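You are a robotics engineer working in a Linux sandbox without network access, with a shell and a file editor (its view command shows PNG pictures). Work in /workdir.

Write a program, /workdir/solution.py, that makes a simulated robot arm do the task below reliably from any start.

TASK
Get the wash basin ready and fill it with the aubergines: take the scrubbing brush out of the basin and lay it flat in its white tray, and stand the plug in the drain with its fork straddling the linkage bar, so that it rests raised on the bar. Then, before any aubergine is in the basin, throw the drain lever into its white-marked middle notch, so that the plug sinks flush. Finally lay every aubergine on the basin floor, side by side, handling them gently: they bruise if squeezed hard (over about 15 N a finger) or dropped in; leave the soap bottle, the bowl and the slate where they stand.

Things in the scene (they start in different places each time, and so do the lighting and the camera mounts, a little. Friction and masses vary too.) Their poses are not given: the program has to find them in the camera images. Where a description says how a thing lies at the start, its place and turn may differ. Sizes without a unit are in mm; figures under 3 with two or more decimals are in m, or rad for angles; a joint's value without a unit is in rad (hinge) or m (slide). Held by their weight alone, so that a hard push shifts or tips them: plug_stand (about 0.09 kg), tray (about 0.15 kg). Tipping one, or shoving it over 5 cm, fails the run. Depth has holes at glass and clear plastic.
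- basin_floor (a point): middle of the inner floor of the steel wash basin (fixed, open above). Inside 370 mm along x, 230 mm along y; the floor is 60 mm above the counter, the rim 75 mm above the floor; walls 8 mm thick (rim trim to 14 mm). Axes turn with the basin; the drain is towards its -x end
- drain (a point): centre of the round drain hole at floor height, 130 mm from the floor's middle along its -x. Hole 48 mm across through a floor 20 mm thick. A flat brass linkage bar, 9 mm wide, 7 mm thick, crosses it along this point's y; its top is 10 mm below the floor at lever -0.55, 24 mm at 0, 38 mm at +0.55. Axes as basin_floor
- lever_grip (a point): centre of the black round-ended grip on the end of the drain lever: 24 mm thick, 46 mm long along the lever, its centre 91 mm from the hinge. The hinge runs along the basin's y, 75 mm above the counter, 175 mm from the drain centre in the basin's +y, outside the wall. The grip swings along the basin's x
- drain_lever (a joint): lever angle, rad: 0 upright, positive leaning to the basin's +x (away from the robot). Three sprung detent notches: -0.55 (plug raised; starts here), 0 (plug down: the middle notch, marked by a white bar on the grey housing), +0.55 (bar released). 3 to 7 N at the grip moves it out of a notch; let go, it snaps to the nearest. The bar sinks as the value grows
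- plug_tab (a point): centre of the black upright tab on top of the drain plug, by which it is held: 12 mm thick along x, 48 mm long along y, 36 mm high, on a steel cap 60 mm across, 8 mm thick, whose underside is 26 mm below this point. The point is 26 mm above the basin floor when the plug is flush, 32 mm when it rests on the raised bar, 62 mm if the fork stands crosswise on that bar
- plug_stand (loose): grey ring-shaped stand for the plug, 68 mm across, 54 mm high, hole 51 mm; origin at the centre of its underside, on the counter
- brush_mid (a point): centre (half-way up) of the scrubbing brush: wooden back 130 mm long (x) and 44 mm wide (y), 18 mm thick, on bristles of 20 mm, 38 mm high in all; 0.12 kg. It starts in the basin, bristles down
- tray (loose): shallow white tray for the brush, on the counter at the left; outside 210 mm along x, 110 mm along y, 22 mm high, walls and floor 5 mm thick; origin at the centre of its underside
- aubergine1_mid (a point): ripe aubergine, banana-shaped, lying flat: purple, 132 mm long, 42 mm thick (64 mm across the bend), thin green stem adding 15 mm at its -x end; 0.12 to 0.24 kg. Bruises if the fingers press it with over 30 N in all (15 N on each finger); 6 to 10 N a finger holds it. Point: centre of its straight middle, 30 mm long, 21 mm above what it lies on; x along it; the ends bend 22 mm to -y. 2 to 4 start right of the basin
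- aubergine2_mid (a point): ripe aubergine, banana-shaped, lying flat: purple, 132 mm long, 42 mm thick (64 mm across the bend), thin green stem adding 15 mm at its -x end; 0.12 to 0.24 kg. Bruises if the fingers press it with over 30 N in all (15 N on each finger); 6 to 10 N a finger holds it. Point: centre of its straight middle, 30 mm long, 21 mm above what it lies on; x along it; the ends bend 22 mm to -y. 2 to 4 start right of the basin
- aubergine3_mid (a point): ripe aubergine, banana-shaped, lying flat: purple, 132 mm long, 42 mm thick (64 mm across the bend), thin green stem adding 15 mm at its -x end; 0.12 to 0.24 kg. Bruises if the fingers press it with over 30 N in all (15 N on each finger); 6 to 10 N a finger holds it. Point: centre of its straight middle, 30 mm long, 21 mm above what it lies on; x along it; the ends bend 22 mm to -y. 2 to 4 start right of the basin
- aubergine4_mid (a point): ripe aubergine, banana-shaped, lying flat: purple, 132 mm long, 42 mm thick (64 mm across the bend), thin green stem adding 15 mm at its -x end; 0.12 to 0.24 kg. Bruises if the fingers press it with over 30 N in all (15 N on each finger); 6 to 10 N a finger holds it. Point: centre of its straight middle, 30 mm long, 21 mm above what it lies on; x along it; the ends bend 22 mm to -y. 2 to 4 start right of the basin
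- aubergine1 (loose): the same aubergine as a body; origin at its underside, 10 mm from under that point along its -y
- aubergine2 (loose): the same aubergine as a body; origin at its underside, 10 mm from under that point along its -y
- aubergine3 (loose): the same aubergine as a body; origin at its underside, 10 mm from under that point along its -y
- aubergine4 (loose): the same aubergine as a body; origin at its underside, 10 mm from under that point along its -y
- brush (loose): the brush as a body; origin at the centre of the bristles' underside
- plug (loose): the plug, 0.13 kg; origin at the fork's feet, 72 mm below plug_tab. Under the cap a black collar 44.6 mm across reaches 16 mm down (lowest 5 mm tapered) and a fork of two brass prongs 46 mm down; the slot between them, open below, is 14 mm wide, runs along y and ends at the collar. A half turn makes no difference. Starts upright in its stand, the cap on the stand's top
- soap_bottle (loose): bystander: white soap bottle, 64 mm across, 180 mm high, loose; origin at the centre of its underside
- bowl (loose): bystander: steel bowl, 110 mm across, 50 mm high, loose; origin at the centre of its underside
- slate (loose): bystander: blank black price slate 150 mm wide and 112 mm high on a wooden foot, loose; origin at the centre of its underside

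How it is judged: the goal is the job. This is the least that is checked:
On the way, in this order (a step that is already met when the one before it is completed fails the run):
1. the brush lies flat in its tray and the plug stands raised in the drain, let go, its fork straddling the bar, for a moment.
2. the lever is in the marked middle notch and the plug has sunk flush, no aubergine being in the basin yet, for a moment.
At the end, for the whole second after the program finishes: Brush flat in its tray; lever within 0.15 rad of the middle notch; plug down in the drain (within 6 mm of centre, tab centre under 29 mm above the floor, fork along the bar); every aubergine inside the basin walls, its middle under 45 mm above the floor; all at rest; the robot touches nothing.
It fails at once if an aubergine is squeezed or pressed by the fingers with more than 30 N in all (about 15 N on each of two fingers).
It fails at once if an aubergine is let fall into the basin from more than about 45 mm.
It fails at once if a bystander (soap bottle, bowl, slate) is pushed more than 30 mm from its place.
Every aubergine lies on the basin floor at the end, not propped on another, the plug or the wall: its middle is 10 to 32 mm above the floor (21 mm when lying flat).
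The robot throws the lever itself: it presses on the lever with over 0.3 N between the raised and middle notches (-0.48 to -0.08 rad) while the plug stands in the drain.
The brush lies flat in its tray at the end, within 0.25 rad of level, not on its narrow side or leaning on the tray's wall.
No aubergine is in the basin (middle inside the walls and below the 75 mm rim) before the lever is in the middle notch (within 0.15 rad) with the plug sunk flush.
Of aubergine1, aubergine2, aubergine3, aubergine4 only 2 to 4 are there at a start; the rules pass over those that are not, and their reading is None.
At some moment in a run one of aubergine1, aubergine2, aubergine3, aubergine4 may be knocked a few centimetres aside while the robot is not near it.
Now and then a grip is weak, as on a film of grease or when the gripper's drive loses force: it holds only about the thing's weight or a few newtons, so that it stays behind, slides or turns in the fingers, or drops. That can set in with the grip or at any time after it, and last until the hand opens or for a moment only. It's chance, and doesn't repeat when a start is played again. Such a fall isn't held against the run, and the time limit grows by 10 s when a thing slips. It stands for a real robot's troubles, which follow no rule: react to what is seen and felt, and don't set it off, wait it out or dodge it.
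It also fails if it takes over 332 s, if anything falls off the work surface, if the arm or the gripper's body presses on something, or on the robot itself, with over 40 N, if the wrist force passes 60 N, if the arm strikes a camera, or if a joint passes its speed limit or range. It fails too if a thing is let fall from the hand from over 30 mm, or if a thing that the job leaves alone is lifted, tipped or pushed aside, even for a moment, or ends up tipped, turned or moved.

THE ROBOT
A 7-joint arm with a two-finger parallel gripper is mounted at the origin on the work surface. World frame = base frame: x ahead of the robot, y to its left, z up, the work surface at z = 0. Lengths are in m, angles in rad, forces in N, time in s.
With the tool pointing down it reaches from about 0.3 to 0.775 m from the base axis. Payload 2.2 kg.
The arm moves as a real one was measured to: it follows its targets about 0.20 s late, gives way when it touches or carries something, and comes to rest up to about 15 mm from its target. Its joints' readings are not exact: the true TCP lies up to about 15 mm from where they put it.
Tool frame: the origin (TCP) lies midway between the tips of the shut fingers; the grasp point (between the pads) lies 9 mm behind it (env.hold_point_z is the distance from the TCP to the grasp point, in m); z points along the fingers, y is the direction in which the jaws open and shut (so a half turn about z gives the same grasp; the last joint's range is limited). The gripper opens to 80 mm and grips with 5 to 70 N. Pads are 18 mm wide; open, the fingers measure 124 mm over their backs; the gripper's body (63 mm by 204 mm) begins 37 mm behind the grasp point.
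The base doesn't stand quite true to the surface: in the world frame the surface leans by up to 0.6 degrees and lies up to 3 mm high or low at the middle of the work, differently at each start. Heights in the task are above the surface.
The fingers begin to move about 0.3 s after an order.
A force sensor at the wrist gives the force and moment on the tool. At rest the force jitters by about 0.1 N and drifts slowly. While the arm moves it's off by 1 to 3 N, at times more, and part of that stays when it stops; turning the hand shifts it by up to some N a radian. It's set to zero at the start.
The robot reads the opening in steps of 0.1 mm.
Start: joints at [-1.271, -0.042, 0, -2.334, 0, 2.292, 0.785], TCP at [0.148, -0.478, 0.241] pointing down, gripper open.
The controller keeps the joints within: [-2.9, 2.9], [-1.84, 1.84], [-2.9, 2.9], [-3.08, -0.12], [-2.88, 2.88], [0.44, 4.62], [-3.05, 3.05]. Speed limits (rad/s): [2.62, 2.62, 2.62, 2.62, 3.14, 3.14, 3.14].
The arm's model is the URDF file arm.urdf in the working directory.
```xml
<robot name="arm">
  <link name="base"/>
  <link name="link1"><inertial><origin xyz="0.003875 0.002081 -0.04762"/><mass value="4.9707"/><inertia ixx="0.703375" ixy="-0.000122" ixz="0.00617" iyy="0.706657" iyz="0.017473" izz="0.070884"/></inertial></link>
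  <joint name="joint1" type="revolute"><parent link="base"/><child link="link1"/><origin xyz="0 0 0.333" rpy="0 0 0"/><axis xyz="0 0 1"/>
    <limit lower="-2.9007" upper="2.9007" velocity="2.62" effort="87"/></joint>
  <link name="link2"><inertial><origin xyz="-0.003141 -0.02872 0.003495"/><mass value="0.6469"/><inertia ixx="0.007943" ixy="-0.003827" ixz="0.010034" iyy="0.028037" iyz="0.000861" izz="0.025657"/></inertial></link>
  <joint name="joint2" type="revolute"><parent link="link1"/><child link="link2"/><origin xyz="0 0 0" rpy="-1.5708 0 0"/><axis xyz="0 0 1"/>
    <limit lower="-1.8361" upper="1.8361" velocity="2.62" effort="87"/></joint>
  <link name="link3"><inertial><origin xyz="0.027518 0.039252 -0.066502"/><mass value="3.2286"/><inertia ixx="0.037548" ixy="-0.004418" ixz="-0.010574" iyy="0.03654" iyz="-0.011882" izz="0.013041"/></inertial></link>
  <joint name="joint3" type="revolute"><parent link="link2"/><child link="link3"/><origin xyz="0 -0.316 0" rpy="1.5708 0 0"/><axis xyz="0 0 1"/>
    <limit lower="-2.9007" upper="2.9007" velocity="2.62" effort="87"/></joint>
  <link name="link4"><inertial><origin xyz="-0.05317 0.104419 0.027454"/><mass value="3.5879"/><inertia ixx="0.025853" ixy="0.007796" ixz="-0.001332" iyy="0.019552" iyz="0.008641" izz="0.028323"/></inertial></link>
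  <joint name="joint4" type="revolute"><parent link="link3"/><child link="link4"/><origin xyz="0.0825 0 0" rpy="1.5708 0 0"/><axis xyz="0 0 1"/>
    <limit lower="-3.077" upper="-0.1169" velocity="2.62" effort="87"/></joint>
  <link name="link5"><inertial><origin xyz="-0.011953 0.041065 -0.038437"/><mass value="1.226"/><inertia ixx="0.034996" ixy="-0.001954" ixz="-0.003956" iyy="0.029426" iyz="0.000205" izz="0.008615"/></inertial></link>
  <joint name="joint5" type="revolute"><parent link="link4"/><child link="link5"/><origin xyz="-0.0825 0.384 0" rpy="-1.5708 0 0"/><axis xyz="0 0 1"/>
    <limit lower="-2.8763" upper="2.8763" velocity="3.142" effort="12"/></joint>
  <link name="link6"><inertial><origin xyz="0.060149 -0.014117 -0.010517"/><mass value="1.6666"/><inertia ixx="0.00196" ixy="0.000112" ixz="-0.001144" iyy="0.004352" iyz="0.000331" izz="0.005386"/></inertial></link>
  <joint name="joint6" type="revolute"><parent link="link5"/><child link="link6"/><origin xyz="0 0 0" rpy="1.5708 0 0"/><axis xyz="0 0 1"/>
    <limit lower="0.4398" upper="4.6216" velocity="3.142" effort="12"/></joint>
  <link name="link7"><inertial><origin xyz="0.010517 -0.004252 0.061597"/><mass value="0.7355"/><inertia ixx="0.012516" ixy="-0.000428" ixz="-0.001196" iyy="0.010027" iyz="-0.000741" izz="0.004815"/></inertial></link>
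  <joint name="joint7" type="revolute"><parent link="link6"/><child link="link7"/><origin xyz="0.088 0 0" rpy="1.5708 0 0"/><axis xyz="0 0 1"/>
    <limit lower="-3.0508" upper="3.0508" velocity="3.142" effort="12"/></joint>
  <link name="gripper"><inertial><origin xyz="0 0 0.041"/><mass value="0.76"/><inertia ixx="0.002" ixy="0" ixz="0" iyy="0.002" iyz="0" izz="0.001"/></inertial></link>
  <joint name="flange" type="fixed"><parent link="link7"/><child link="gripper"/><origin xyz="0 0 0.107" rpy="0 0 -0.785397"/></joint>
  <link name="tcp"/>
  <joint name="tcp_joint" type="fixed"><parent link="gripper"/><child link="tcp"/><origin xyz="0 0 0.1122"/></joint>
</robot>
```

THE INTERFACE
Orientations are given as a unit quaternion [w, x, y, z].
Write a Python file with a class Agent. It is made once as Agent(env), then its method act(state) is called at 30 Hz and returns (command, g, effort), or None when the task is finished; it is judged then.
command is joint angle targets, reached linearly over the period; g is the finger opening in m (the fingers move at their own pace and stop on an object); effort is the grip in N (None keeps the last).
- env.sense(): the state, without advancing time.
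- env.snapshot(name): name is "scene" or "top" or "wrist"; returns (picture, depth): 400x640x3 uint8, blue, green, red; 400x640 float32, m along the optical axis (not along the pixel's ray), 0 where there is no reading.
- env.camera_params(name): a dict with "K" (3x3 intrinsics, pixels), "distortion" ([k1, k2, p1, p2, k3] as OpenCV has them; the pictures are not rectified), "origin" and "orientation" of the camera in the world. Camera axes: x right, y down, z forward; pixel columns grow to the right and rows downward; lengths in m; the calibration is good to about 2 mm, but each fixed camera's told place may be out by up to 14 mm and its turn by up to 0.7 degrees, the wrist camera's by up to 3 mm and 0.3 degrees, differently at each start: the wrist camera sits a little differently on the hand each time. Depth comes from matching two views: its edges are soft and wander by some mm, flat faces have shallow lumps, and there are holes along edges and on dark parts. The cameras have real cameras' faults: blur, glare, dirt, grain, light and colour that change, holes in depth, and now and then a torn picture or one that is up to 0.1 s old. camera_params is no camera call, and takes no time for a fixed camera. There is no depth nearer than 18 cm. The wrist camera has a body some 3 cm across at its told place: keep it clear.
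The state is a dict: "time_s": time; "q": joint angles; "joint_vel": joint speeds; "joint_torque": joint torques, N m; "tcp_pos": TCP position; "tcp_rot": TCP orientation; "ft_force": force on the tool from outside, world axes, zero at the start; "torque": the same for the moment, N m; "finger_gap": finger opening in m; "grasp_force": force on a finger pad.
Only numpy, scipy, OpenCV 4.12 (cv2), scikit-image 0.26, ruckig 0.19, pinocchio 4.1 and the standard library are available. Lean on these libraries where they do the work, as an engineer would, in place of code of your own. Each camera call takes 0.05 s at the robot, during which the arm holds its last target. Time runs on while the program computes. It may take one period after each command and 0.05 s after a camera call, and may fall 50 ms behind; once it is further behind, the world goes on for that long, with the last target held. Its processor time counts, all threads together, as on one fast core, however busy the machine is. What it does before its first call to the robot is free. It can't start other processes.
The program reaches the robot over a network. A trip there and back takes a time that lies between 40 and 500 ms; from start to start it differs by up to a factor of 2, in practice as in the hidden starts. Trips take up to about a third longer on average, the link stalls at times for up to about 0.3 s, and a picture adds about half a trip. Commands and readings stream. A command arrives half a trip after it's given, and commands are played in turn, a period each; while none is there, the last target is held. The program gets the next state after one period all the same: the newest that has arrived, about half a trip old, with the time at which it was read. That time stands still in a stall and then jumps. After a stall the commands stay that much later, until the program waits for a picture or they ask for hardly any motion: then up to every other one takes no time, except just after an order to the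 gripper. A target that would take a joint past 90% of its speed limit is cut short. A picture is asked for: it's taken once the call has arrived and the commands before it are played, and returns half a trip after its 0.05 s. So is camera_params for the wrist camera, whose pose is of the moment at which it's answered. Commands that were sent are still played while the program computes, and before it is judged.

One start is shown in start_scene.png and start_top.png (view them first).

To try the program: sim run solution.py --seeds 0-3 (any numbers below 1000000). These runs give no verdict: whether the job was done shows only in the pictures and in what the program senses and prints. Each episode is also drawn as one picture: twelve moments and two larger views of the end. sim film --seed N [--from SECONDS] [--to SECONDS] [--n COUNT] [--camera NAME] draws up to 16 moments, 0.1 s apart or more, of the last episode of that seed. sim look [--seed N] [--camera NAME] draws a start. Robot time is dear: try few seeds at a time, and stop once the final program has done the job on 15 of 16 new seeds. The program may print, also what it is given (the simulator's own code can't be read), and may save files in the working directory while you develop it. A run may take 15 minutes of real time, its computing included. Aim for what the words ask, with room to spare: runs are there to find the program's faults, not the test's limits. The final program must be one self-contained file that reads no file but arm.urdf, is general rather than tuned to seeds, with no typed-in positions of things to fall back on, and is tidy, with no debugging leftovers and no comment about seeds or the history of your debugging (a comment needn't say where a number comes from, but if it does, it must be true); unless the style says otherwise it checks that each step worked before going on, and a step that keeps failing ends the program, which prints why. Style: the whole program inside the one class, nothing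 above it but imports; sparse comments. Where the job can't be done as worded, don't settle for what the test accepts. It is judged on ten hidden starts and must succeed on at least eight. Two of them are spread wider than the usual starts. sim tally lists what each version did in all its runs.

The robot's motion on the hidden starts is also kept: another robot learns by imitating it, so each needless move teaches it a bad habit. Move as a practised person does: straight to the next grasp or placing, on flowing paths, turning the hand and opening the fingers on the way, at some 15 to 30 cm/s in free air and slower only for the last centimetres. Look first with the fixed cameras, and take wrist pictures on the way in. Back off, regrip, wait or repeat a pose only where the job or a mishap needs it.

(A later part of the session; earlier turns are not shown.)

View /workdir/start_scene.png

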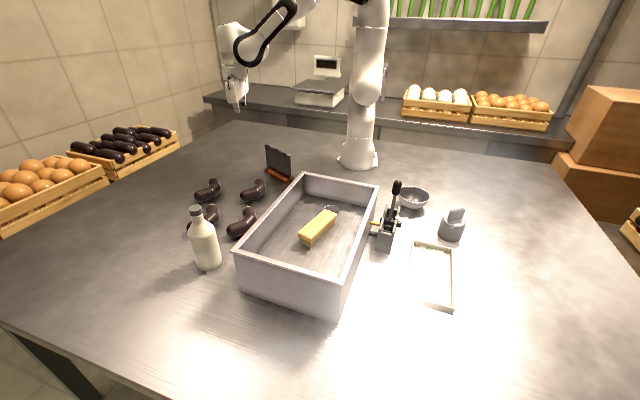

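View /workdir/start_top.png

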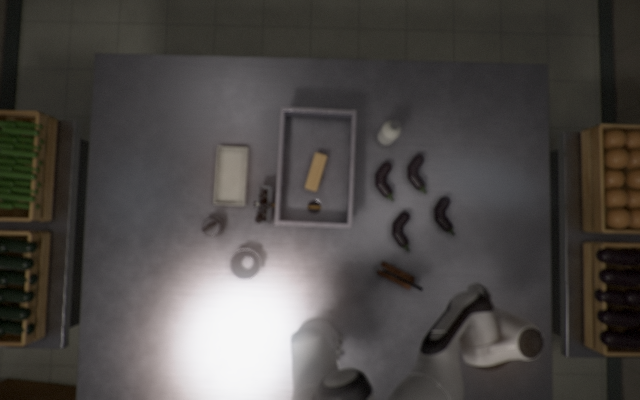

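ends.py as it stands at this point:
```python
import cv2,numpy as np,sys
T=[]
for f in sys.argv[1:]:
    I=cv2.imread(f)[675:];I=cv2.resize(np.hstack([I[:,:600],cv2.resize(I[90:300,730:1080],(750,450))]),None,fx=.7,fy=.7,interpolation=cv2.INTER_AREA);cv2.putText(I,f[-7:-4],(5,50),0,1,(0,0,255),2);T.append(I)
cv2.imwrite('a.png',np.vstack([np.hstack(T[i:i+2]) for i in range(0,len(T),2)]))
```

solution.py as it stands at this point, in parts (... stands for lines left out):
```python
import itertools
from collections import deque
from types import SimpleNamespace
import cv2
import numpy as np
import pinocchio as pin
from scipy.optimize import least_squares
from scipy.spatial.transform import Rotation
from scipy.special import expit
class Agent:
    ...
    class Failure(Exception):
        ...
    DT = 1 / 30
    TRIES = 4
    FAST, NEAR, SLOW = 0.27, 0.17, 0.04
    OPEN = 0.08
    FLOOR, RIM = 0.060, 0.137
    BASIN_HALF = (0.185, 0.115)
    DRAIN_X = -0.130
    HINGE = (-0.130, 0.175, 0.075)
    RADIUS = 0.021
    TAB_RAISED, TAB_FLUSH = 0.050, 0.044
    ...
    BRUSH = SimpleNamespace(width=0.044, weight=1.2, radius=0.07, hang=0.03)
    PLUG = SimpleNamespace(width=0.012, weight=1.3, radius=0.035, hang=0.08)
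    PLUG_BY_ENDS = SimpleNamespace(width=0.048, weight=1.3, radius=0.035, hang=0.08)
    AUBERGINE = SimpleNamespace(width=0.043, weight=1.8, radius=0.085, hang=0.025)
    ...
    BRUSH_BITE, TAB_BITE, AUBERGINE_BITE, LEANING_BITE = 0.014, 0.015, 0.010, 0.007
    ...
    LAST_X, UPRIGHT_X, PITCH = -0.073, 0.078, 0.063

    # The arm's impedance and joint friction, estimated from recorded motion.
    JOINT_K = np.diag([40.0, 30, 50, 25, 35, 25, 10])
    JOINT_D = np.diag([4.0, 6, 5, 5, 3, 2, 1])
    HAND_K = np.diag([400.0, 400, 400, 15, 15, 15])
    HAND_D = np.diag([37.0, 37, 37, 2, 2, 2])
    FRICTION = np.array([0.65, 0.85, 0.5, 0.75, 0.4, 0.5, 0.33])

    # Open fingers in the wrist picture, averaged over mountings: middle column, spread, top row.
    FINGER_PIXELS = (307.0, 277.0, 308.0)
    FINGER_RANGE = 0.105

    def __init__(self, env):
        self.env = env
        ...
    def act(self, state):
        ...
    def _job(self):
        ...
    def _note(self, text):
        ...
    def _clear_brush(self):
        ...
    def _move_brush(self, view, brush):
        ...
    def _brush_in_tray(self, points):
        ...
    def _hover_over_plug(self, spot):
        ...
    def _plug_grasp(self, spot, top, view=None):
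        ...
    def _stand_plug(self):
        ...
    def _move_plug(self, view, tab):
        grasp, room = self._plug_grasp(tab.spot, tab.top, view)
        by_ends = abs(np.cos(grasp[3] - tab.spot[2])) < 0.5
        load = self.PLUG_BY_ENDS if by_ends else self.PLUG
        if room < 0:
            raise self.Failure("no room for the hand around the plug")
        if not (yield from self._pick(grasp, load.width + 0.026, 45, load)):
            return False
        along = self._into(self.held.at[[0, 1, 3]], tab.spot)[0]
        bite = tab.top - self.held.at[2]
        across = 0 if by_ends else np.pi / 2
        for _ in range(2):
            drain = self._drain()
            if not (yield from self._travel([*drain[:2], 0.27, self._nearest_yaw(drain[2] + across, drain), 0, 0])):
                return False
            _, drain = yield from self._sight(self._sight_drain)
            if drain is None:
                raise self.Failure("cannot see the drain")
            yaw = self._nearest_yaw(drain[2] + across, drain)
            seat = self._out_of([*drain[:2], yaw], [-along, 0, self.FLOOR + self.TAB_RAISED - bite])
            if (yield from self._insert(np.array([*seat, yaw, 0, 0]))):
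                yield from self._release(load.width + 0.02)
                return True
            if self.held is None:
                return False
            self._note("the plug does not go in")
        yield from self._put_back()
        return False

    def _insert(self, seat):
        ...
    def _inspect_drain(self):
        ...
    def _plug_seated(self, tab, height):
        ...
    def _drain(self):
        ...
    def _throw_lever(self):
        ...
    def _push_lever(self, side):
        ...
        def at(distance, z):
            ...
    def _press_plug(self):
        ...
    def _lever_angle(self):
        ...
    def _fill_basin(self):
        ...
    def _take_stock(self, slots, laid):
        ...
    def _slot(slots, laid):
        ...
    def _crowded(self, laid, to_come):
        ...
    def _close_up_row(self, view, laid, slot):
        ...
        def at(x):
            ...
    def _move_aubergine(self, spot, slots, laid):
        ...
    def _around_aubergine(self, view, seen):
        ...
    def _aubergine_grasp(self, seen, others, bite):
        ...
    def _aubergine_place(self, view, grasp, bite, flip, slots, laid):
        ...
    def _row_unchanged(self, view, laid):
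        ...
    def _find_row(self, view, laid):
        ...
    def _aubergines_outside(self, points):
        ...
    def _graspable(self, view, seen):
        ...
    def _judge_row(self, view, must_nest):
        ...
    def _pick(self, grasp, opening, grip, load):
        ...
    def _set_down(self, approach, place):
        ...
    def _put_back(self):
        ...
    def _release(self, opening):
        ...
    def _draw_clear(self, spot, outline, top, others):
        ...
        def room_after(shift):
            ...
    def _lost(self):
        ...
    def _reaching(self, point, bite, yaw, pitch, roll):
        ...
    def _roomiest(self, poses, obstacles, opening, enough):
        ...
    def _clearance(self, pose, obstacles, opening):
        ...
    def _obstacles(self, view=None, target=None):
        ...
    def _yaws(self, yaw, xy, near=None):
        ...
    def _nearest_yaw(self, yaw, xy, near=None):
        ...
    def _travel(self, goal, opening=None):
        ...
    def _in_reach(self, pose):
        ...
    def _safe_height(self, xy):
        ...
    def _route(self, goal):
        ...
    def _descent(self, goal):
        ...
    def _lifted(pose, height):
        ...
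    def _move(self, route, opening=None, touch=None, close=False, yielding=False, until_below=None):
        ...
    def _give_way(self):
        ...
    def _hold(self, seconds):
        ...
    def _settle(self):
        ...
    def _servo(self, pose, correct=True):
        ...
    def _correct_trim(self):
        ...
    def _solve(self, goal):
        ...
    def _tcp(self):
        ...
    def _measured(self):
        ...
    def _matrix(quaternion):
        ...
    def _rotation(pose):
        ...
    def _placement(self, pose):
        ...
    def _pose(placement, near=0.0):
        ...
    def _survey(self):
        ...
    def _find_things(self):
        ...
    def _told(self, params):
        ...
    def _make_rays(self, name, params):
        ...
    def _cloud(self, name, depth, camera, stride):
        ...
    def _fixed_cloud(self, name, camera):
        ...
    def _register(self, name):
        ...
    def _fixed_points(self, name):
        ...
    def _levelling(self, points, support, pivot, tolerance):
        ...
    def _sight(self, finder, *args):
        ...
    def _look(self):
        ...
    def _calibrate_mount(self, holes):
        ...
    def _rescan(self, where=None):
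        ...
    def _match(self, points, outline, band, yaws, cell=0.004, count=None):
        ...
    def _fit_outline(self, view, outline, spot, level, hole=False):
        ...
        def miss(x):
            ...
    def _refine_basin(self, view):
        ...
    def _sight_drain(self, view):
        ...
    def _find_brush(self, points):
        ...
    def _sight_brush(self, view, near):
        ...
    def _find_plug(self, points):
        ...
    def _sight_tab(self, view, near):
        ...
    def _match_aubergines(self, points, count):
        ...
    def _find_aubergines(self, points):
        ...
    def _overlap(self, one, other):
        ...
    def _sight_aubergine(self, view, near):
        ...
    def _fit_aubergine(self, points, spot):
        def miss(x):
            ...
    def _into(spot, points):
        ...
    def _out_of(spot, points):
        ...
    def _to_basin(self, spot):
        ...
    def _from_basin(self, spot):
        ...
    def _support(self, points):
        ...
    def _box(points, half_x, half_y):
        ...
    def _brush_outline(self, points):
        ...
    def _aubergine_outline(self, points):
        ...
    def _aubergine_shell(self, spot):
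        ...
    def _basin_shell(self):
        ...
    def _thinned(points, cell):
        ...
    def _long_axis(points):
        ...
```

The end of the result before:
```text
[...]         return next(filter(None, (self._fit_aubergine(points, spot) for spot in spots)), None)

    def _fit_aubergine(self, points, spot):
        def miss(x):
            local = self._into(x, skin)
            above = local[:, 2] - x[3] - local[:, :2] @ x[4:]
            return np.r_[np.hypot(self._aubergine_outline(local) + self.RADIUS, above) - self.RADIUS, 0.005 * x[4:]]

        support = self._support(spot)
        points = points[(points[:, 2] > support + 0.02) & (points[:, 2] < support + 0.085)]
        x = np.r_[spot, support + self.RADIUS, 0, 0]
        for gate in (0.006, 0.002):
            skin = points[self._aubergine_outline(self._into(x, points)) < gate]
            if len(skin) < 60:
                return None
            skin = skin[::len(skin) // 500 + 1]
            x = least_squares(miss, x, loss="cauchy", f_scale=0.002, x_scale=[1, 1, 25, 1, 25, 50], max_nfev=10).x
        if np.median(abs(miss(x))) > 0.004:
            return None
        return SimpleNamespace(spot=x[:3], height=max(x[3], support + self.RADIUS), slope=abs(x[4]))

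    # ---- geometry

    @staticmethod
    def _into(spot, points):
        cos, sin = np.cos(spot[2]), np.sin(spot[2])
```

```bash
cd /workdir && cp solution.py pre_e14.py && python3 - <<'E'
s=open('solution.py').read()
a="""            yaw = self._nearest_yaw(drain[2] + across, drain)
            seat = self._out_of([*drain[:2], yaw], [-along, 0, self.FLOOR + self.TAB_RAISED - bite])
"""
b="""            yaw = self._nearest_yaw(drain[2] + across, drain)
            aim = drain[:2] * (1 - self.OVERREACH / np.hypot(*drain[:2]))
            seat = self._out_of([*aim, yaw], [-along, 0, self.FLOOR + self.TAB_RAISED - bite])
"""
assert s.count(a)==1
s=s.replace(a,b)
a="""    FRICTION = np.array([0.65, 0.85, 0.5, 0.75, 0.4, 0.5, 0.33])
"""
b=a+"""    # The hand comes down about this much further from the base than a look from above predicts.
    OVERREACH = 0.0015
"""
s=s.replace(a,b)
open('solution.py','w').write(s)
E
awk 'length>120' solution.py; sim run solution.py --seeds 300-307 2>&1 | tail -80
```

```text
seed 300: ran (75.18 s, 0.36 s of it while the program computed)
  peaks (forces smoothed over 0.04 s; joint_speed as a share of its limit): {'wrist_N': 9.84, 'joint_speed': 0.4}
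  printed:
     67.9 s: the aubergines in the basin have moved
    Done.
seed 301: ran (50.13 s, 0.13 s of it while the program computed)
  peaks (forces smoothed over 0.04 s; joint_speed as a share of its limit): {'wrist_N': 9.93, 'joint_speed': 0.49}
  printed:
    Done.
seed 302: ran (50.58 s, 0.16 s of it while the program computed)
  peaks (forces smoothed over 0.04 s; joint_speed as a share of its limit): {'wrist_N': 9.96, 'joint_speed': 0.58}
  printed:
    Done.
seed 303: ran (49.39 s, 0.15 s of it while the program computed)
  peaks (forces smoothed over 0.04 s; joint_speed as a share of its limit): {'wrist_N': 9.34, 'joint_speed': 0.57}
  printed:
    Done.
seed 304: ran (50.65 s, 0.12 s of it while the program computed)
  peaks (forces smoothed over 0.04 s; joint_speed as a share of its limit): {'wrist_N': 11.0, 'joint_speed': 0.53}
  printed:
    Done.
seed 305: ran (73.43 s, 0.23 s of it while the program computed)
  peaks (forces smoothed over 0.04 s; joint_speed as a share of its limit): {'wrist_N': 9.47, 'joint_speed': 0.58}
  printed:
    Done.
seed 306: ran (50.81 s, 0.13 s of it while the program computed)
  peaks (forces smoothed over 0.04 s; joint_speed as a share of its limit): {'wrist_N': 10.49, 'joint_speed': 0.55}
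  printed:
    Done.
seed 307: ran (59.26 s, 0.18 s of it while the program computed)
  peaks (forces smoothed over 0.04 s; joint_speed as a share of its limit): {'wrist_N': 10.05, 'joint_speed': 0.57}
  printed:
    Done.
seed 300 drawn, picture: /workdir/pics/film_66_300.png
seed 301 drawn, picture: /workdir/pics/film_66_301.png
seed 302 drawn, picture: /workdir/pics/film_66_302.png
seed 303 drawn, picture: /workdir/pics/film_66_303.png
seed 304 drawn, picture: /workdir/pics/film_66_304.png
seed 305 drawn, picture: /workdir/pics/film_66_305.png
seed 306 drawn, picture: /workdir/pics/film_66_306.png
seed 307 drawn, picture: /workdir/pics/film_66_307.png
8 run
```

```bash
cd /workdir && python3 ends.py $(ls pics/film_66_30[0-7].png) && cp a.png a1.png; sim run solution.py --seeds 308-315 2>&1 | tail -80
```

View /workdir/a1.png

```text
seed 308: ran (92.02 s, 0.42 s of it while the program computed)
  peaks (forces smoothed over 0.04 s; joint_speed as a share of its limit): {'wrist_N': 9.17, 'joint_speed': 0.57}
  printed:
     42.2 s: it slipped from the fingers
     43.8 s: 1 of 3 aubergines are laid, 2 found elsewhere
     60.4 s: the aubergines in the basin have moved
     61.8 s: no room in the basin until the row is put in order
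     70.3 s: pushing the row together
     77.7 s: 2 of 3 aubergines are laid, 1 found elsewhere
    Done.
seed 309: ran (63.53 s, 0.28 s of it while the program computed)
  peaks (forces smoothed over 0.04 s; joint_speed as a share of its limit): {'wrist_N': 10.44, 'joint_speed': 0.55}
  printed:
     44.9 s: the aubergines in the basin have moved
    Done.
seed 310: ran (50.68 s, 0.12 s of it while the program computed)
  peaks (forces smoothed over 0.04 s; joint_speed as a share of its limit): {'wrist_N': 8.89, 'joint_speed': 0.58}
  printed:
    Done.
seed 311: ran (56.57 s, 0.14 s of it while the program computed)
  peaks (forces smoothed over 0.04 s; joint_speed as a share of its limit): {'wrist_N': 9.82, 'joint_speed': 0.57}
  printed:
     32.0 s: it slipped from the fingers
     33.8 s: 0 of 2 aubergines are laid, 2 found elsewhere
    Done.
seed 312: ran (51.45 s, 0.12 s of it while the program computed)
  peaks (forces smoothed over 0.04 s; joint_speed as a share of its limit): {'wrist_N': 10.21, 'joint_speed': 0.58}
  printed:
    Done.
seed 313: ran (50.08 s, 0.15 s of it while the program computed)
  peaks (forces smoothed over 0.04 s; joint_speed as a share of its limit): {'wrist_N': 10.49, 'joint_speed': 0.57}
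  printed:
     48.7 s: no room for the jaws; sliding it clear
    Stopped: a thing lies where the hand can neither grasp nor slide it
seed 314: ran (50.08 s, 0.12 s of it while the program computed)
  peaks (forces smoothed over 0.04 s; joint_speed as a share of its limit): {'wrist_N': 9.46, 'joint_speed': 0.58}
  printed:
    Done.
seed 315: ran (50.55 s, 0.12 s of it while the program computed)
  peaks (forces smoothed over 0.04 s; joint_speed as a share of its limit): {'wrist_N': 8.42, 'joint_speed': 0.45}
  printed:
    Done.
seed 308 drawn, picture: /workdir/pics/film_74_308.png
seed 309 drawn, picture: /workdir/pics/film_74_309.png
seed 310 drawn, picture: /workdir/pics/film_74_310.png
seed 311 drawn, picture: /workdir/pics/film_74_311.png
seed 312 drawn, picture: /workdir/pics/film_74_312.png
seed 313 drawn, picture: /workdir/pics/film_74_313.png
seed 314 drawn, picture: /workdir/pics/film_74_314.png
seed 315 drawn, picture: /workdir/pics/film_74_315.png
8 run
```

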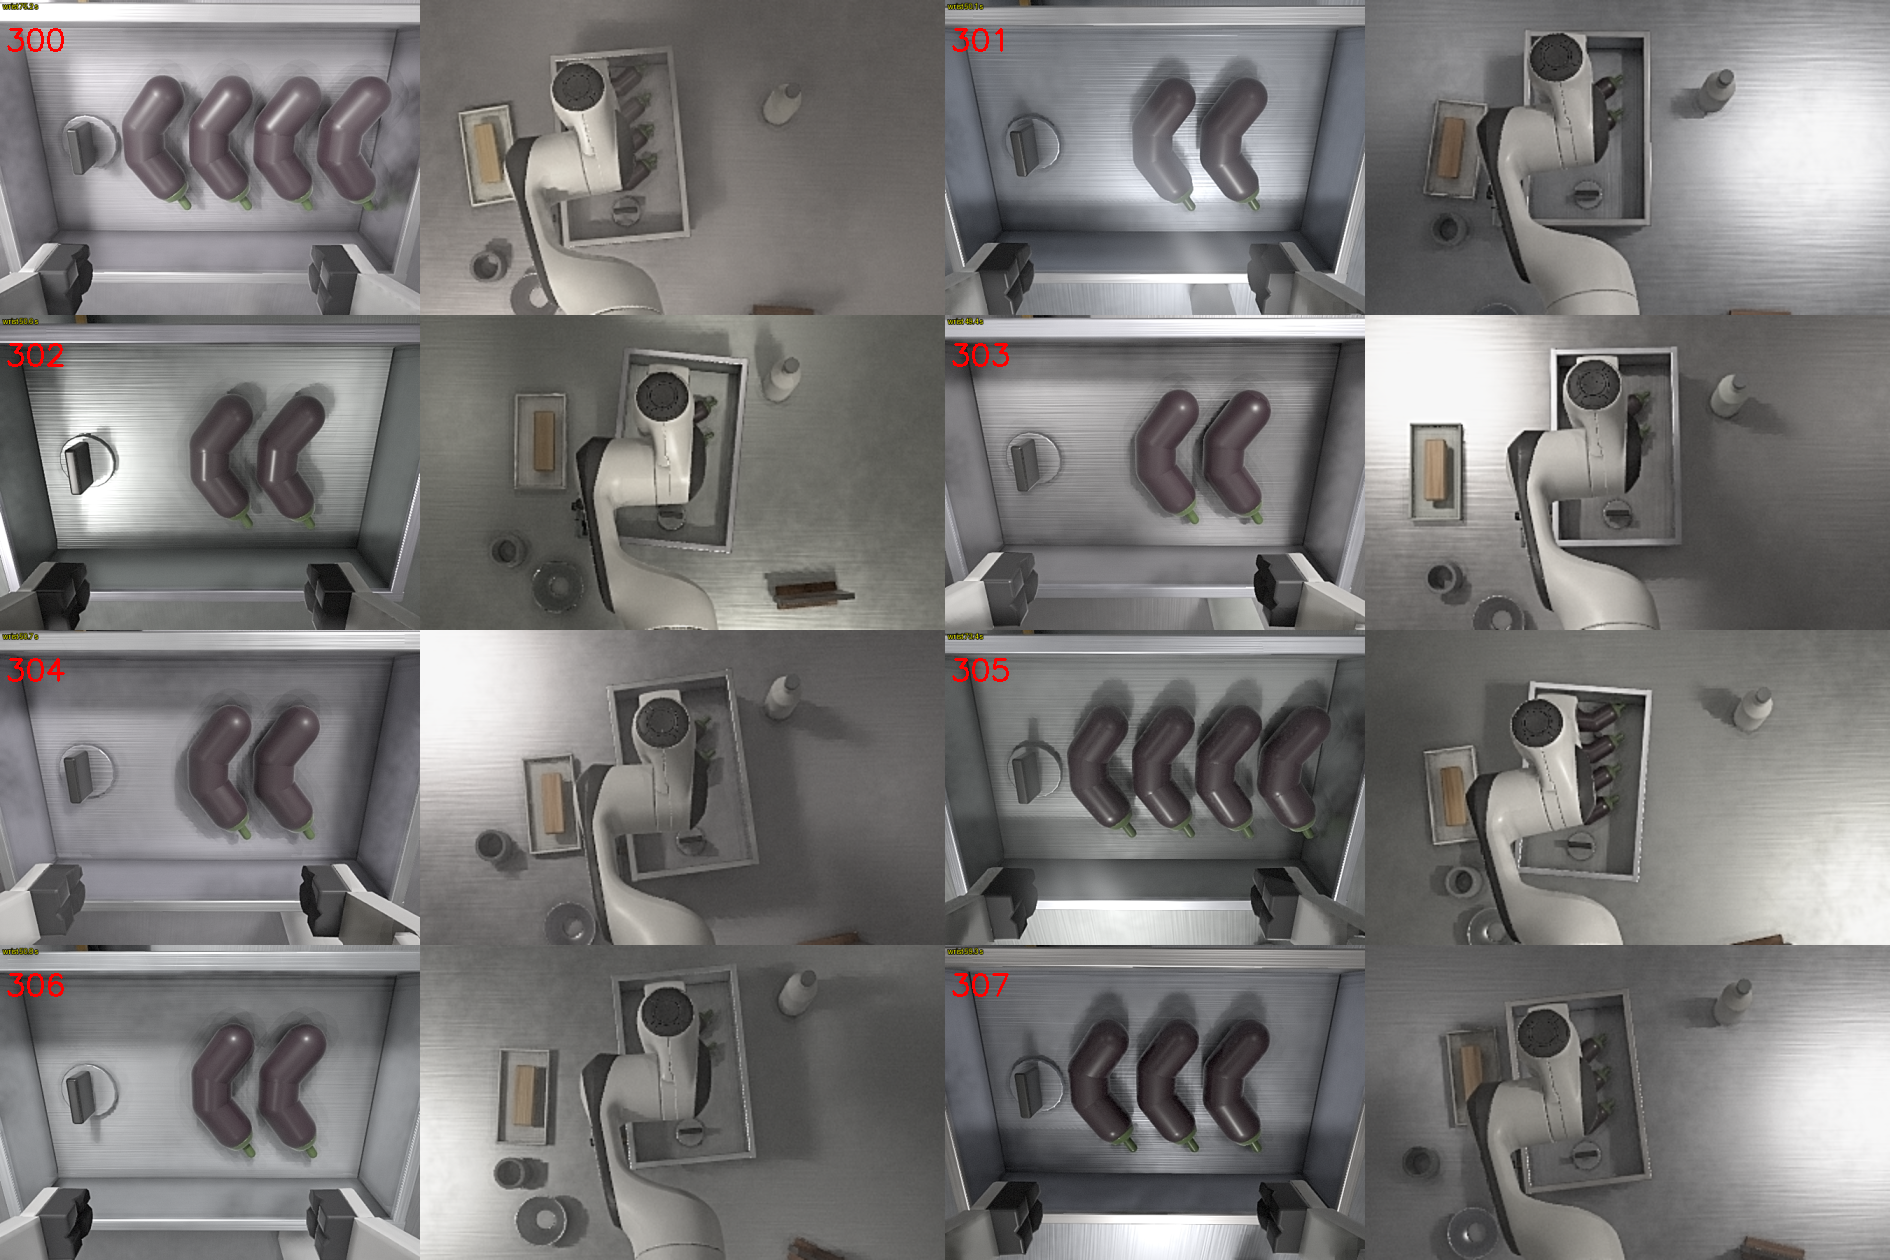

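```bash
cd /workdir && python3 ends.py $(ls pics/film_74_3*.png) && cp a.png a2.png
```

View /workdir/a2.png

View /workdir/pics/film_74_313.png

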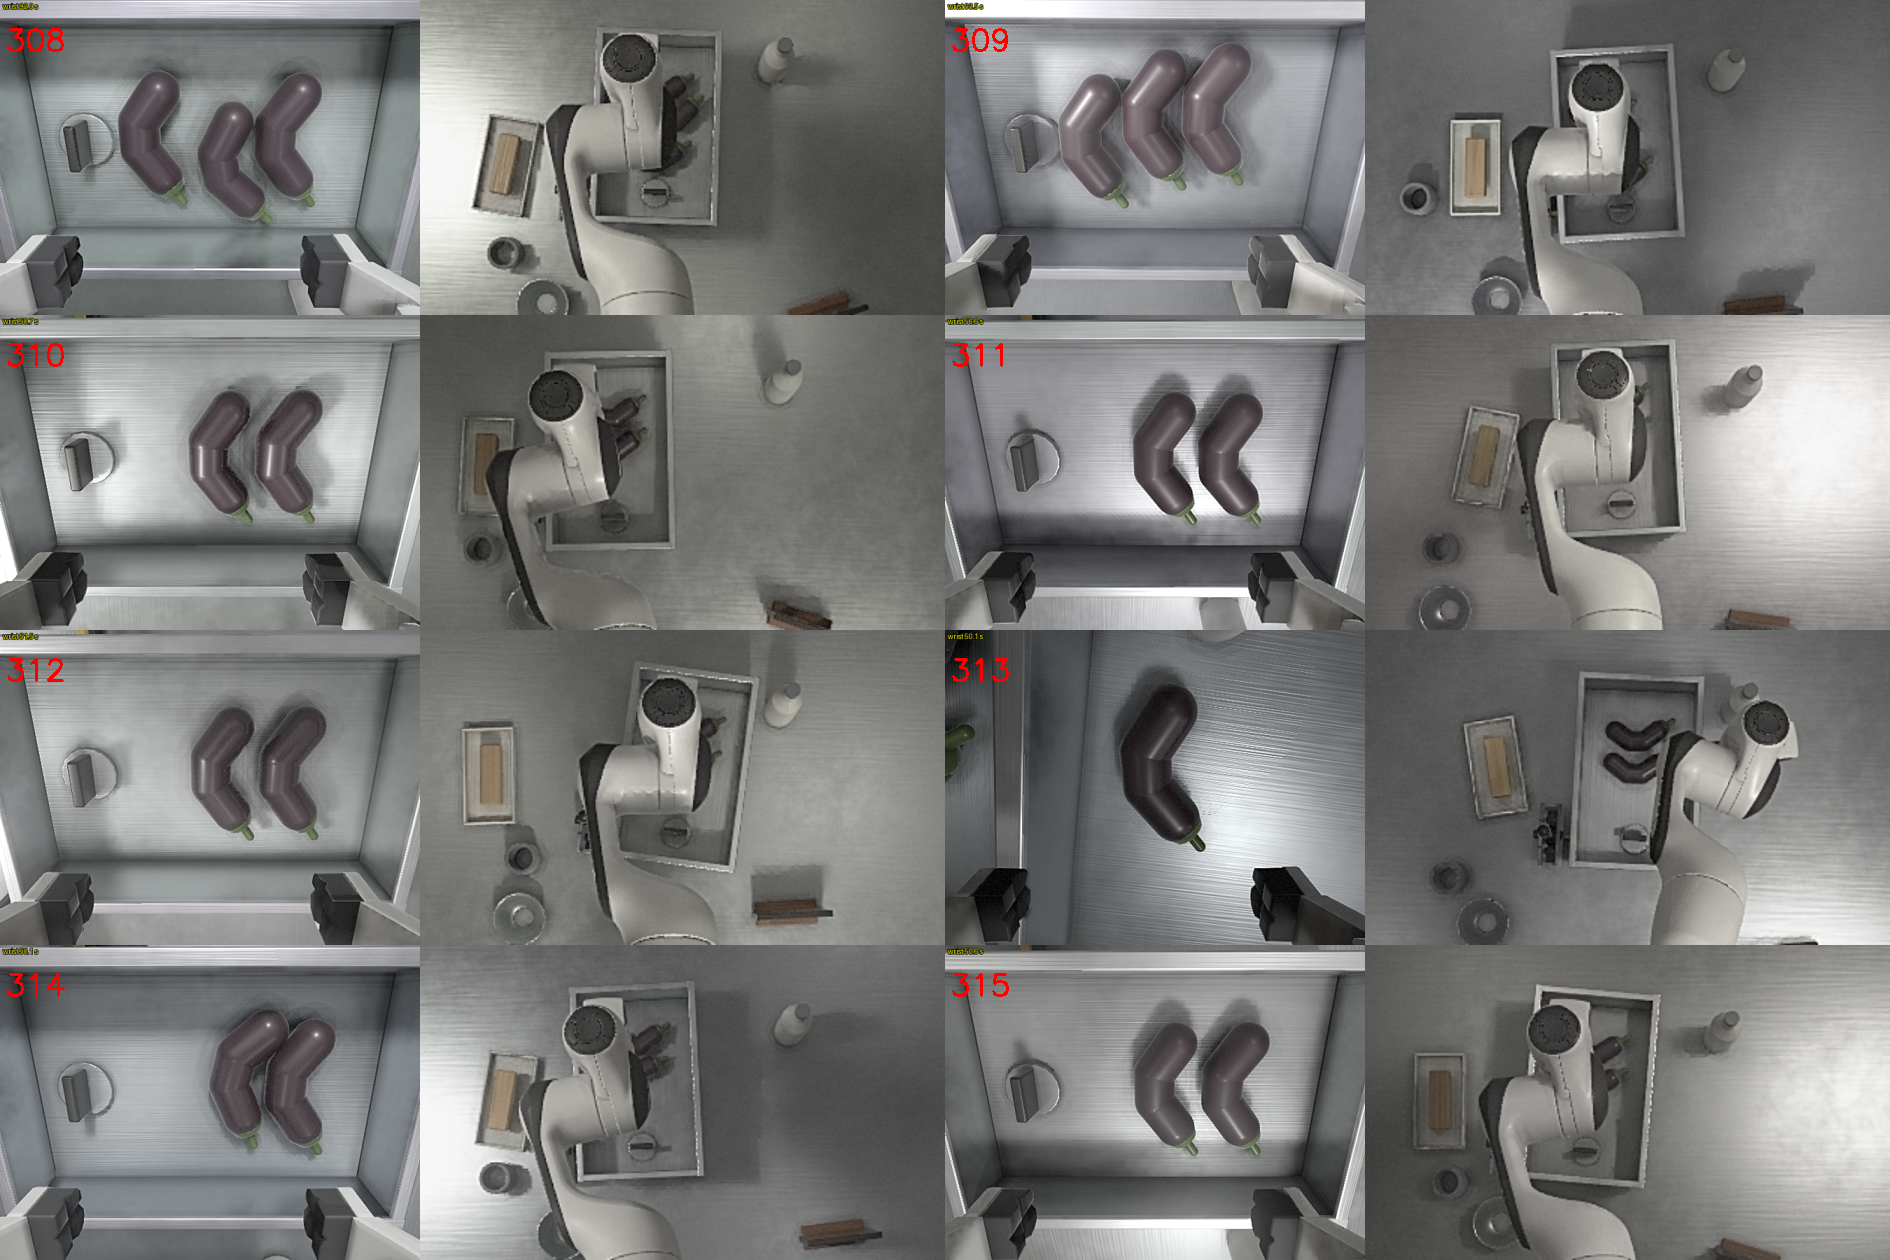

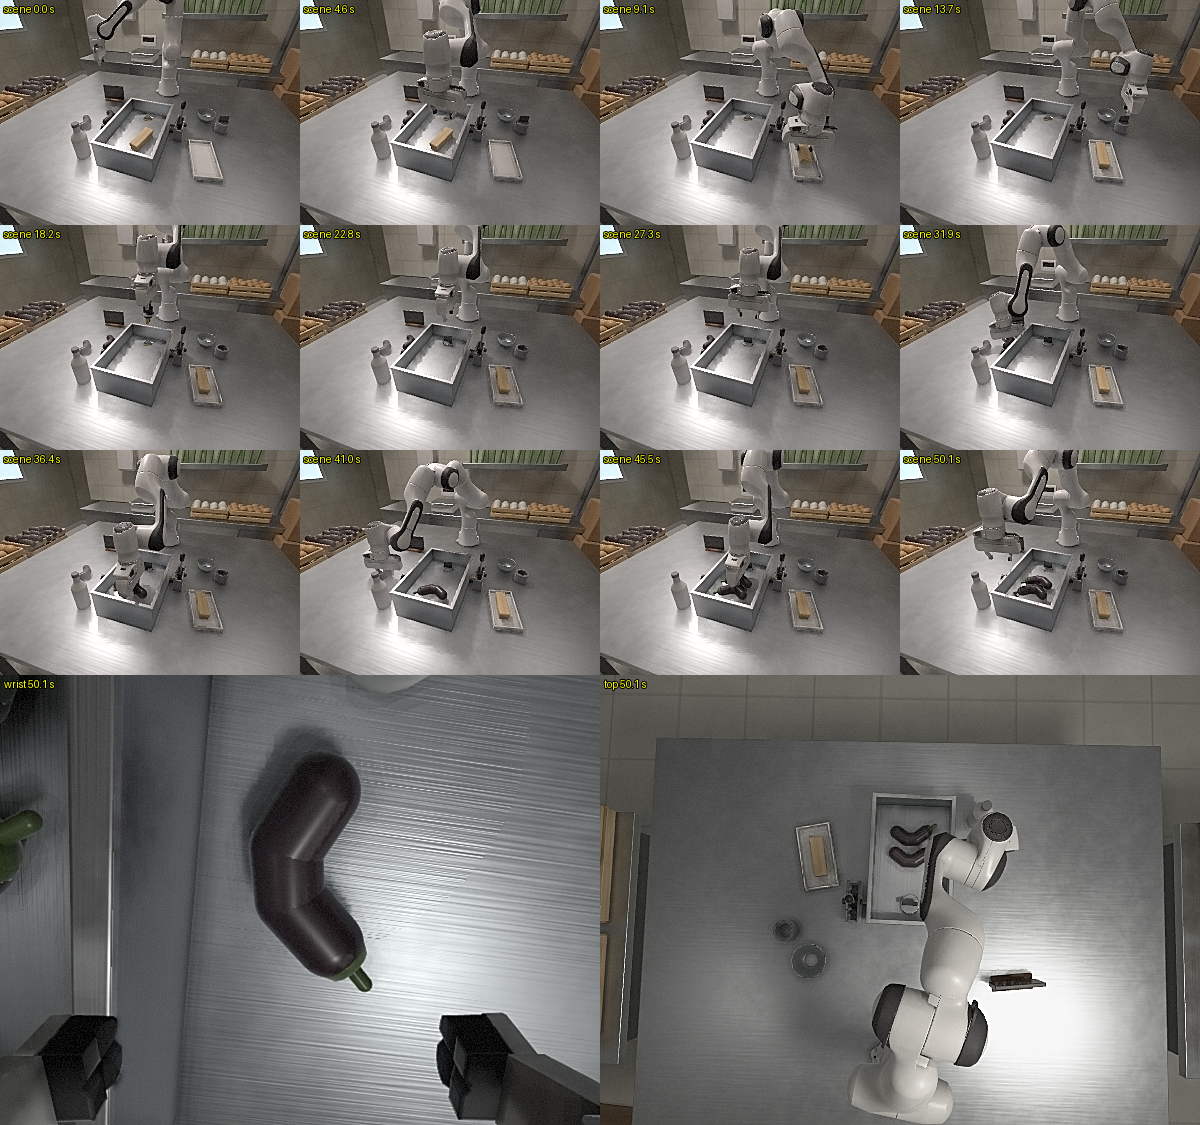

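```bash
cd /workdir && sim tally | tail -15; sim film --seed 314 --from 38 --to 50 --n 16 --camera scene; grep -n -i -E "seed|debug|todo|open\(" solution.py; python3 -c "import ast;t=ast.parse(open('solution.py').read());print([type(n).__name__ for n in t.body])"
```

```text
versions 1-11: 32 runs
version 12, dev.py: 1 runs, on seeds 11; peak wrist force 11 N, highest fall 110 mm, largest shift of a thing to be left alone 0 mm
version 13, dev.py: 1 runs, on seeds 13; peak wrist force 10 N, highest fall 77 mm, largest shift of a thing to be left alone 1 mm
version 14, dev.py: 1 runs, on seeds 14; peak wrist force 17 N, highest fall 0 mm, largest shift of a thing to be left alone 2 mm
version 15, dev.py: 1 runs, on seeds 15; peak wrist force 10 N, highest fall 0 mm, largest shift of a thing to be left alone 0 mm
version 16, dev.py: 1 runs, on seeds 16; peak wrist force 9 N, highest fall 0 mm, largest shift of a thing to be left alone 0 mm
version 17, solution.py: 8 runs, on seeds 100-107; peak wrist force 10 N, highest fall 0 mm, largest shift of a thing to be left alone 1 mm
version 18, dev.py: 1 runs, on seeds 1; peak wrist force 10 N, highest fall 0 mm, largest shift of a thing to be left alone 0 mm
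version 19, dev.py: 1 runs, on seeds 7; peak wrist force 15 N, highest fall 0 mm, largest shift of a thing to be left alone 0 mm
version 20, dev.py: 1 runs, on seeds 7; peak wrist force 10 N, highest fall 0 mm, largest shift of a thing to be left alone 0 mm
version 21, solution.py: 8 runs, on seeds 200-207; peak wrist force 11 N, highest fall 2 mm, largest shift of a thing to be left alone 0 mm
version 22, dev.py: 2 runs, on seeds 206-207; peak wrist force 11 N, highest fall 0 mm, largest shift of a thing to be left alone 0 mm
version 23, solution.py as it stands: 16 runs, on seeds 300-315; peak wrist force 11 N, highest fall 11 mm, largest shift of a thing to be left alone 1 mm
picture: /workdir/pics/part_2_314.png
['Import', 'ImportFrom', 'ImportFrom', 'Import', 'Import', 'Import', 'ImportFrom', 'ImportFrom', 'ImportFrom', 'ClassDef']
```

View /workdir/pics/part_2_314.png

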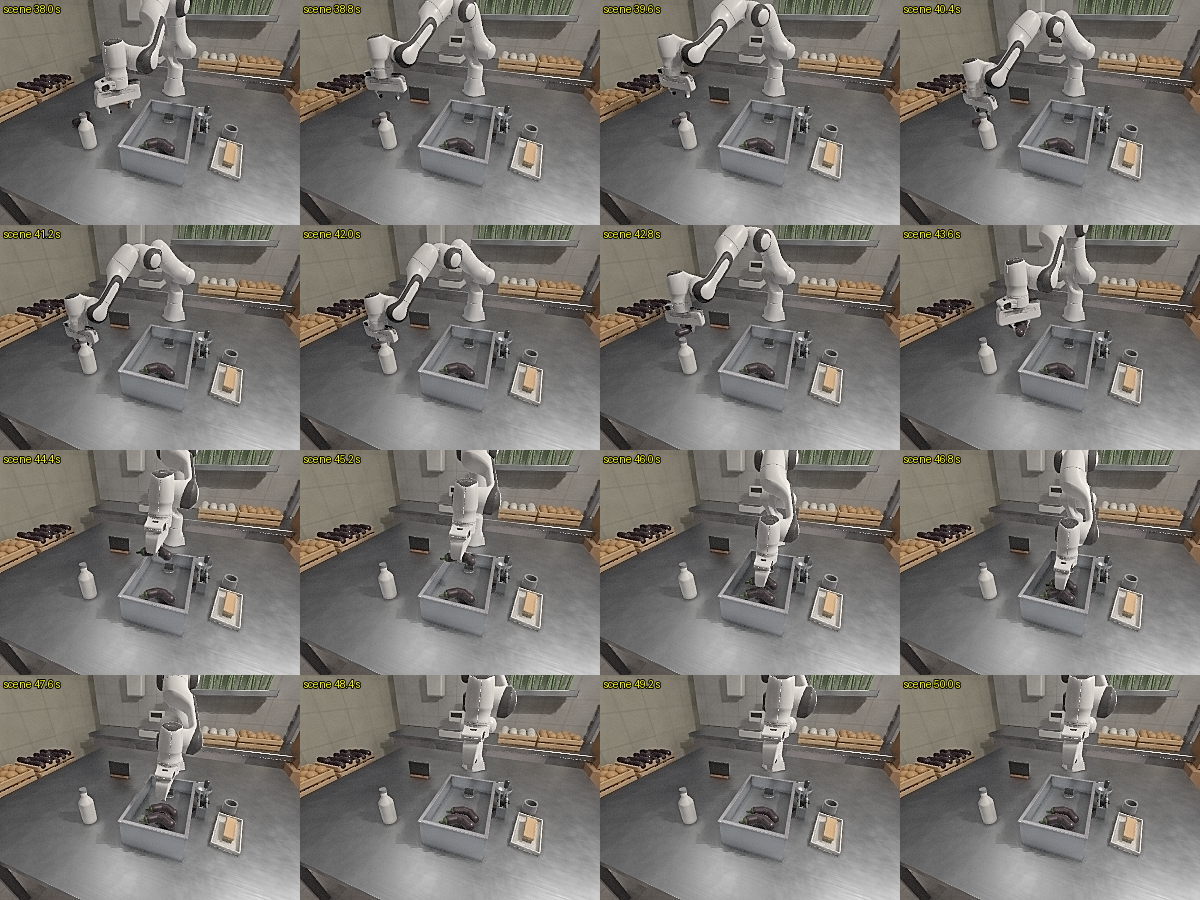

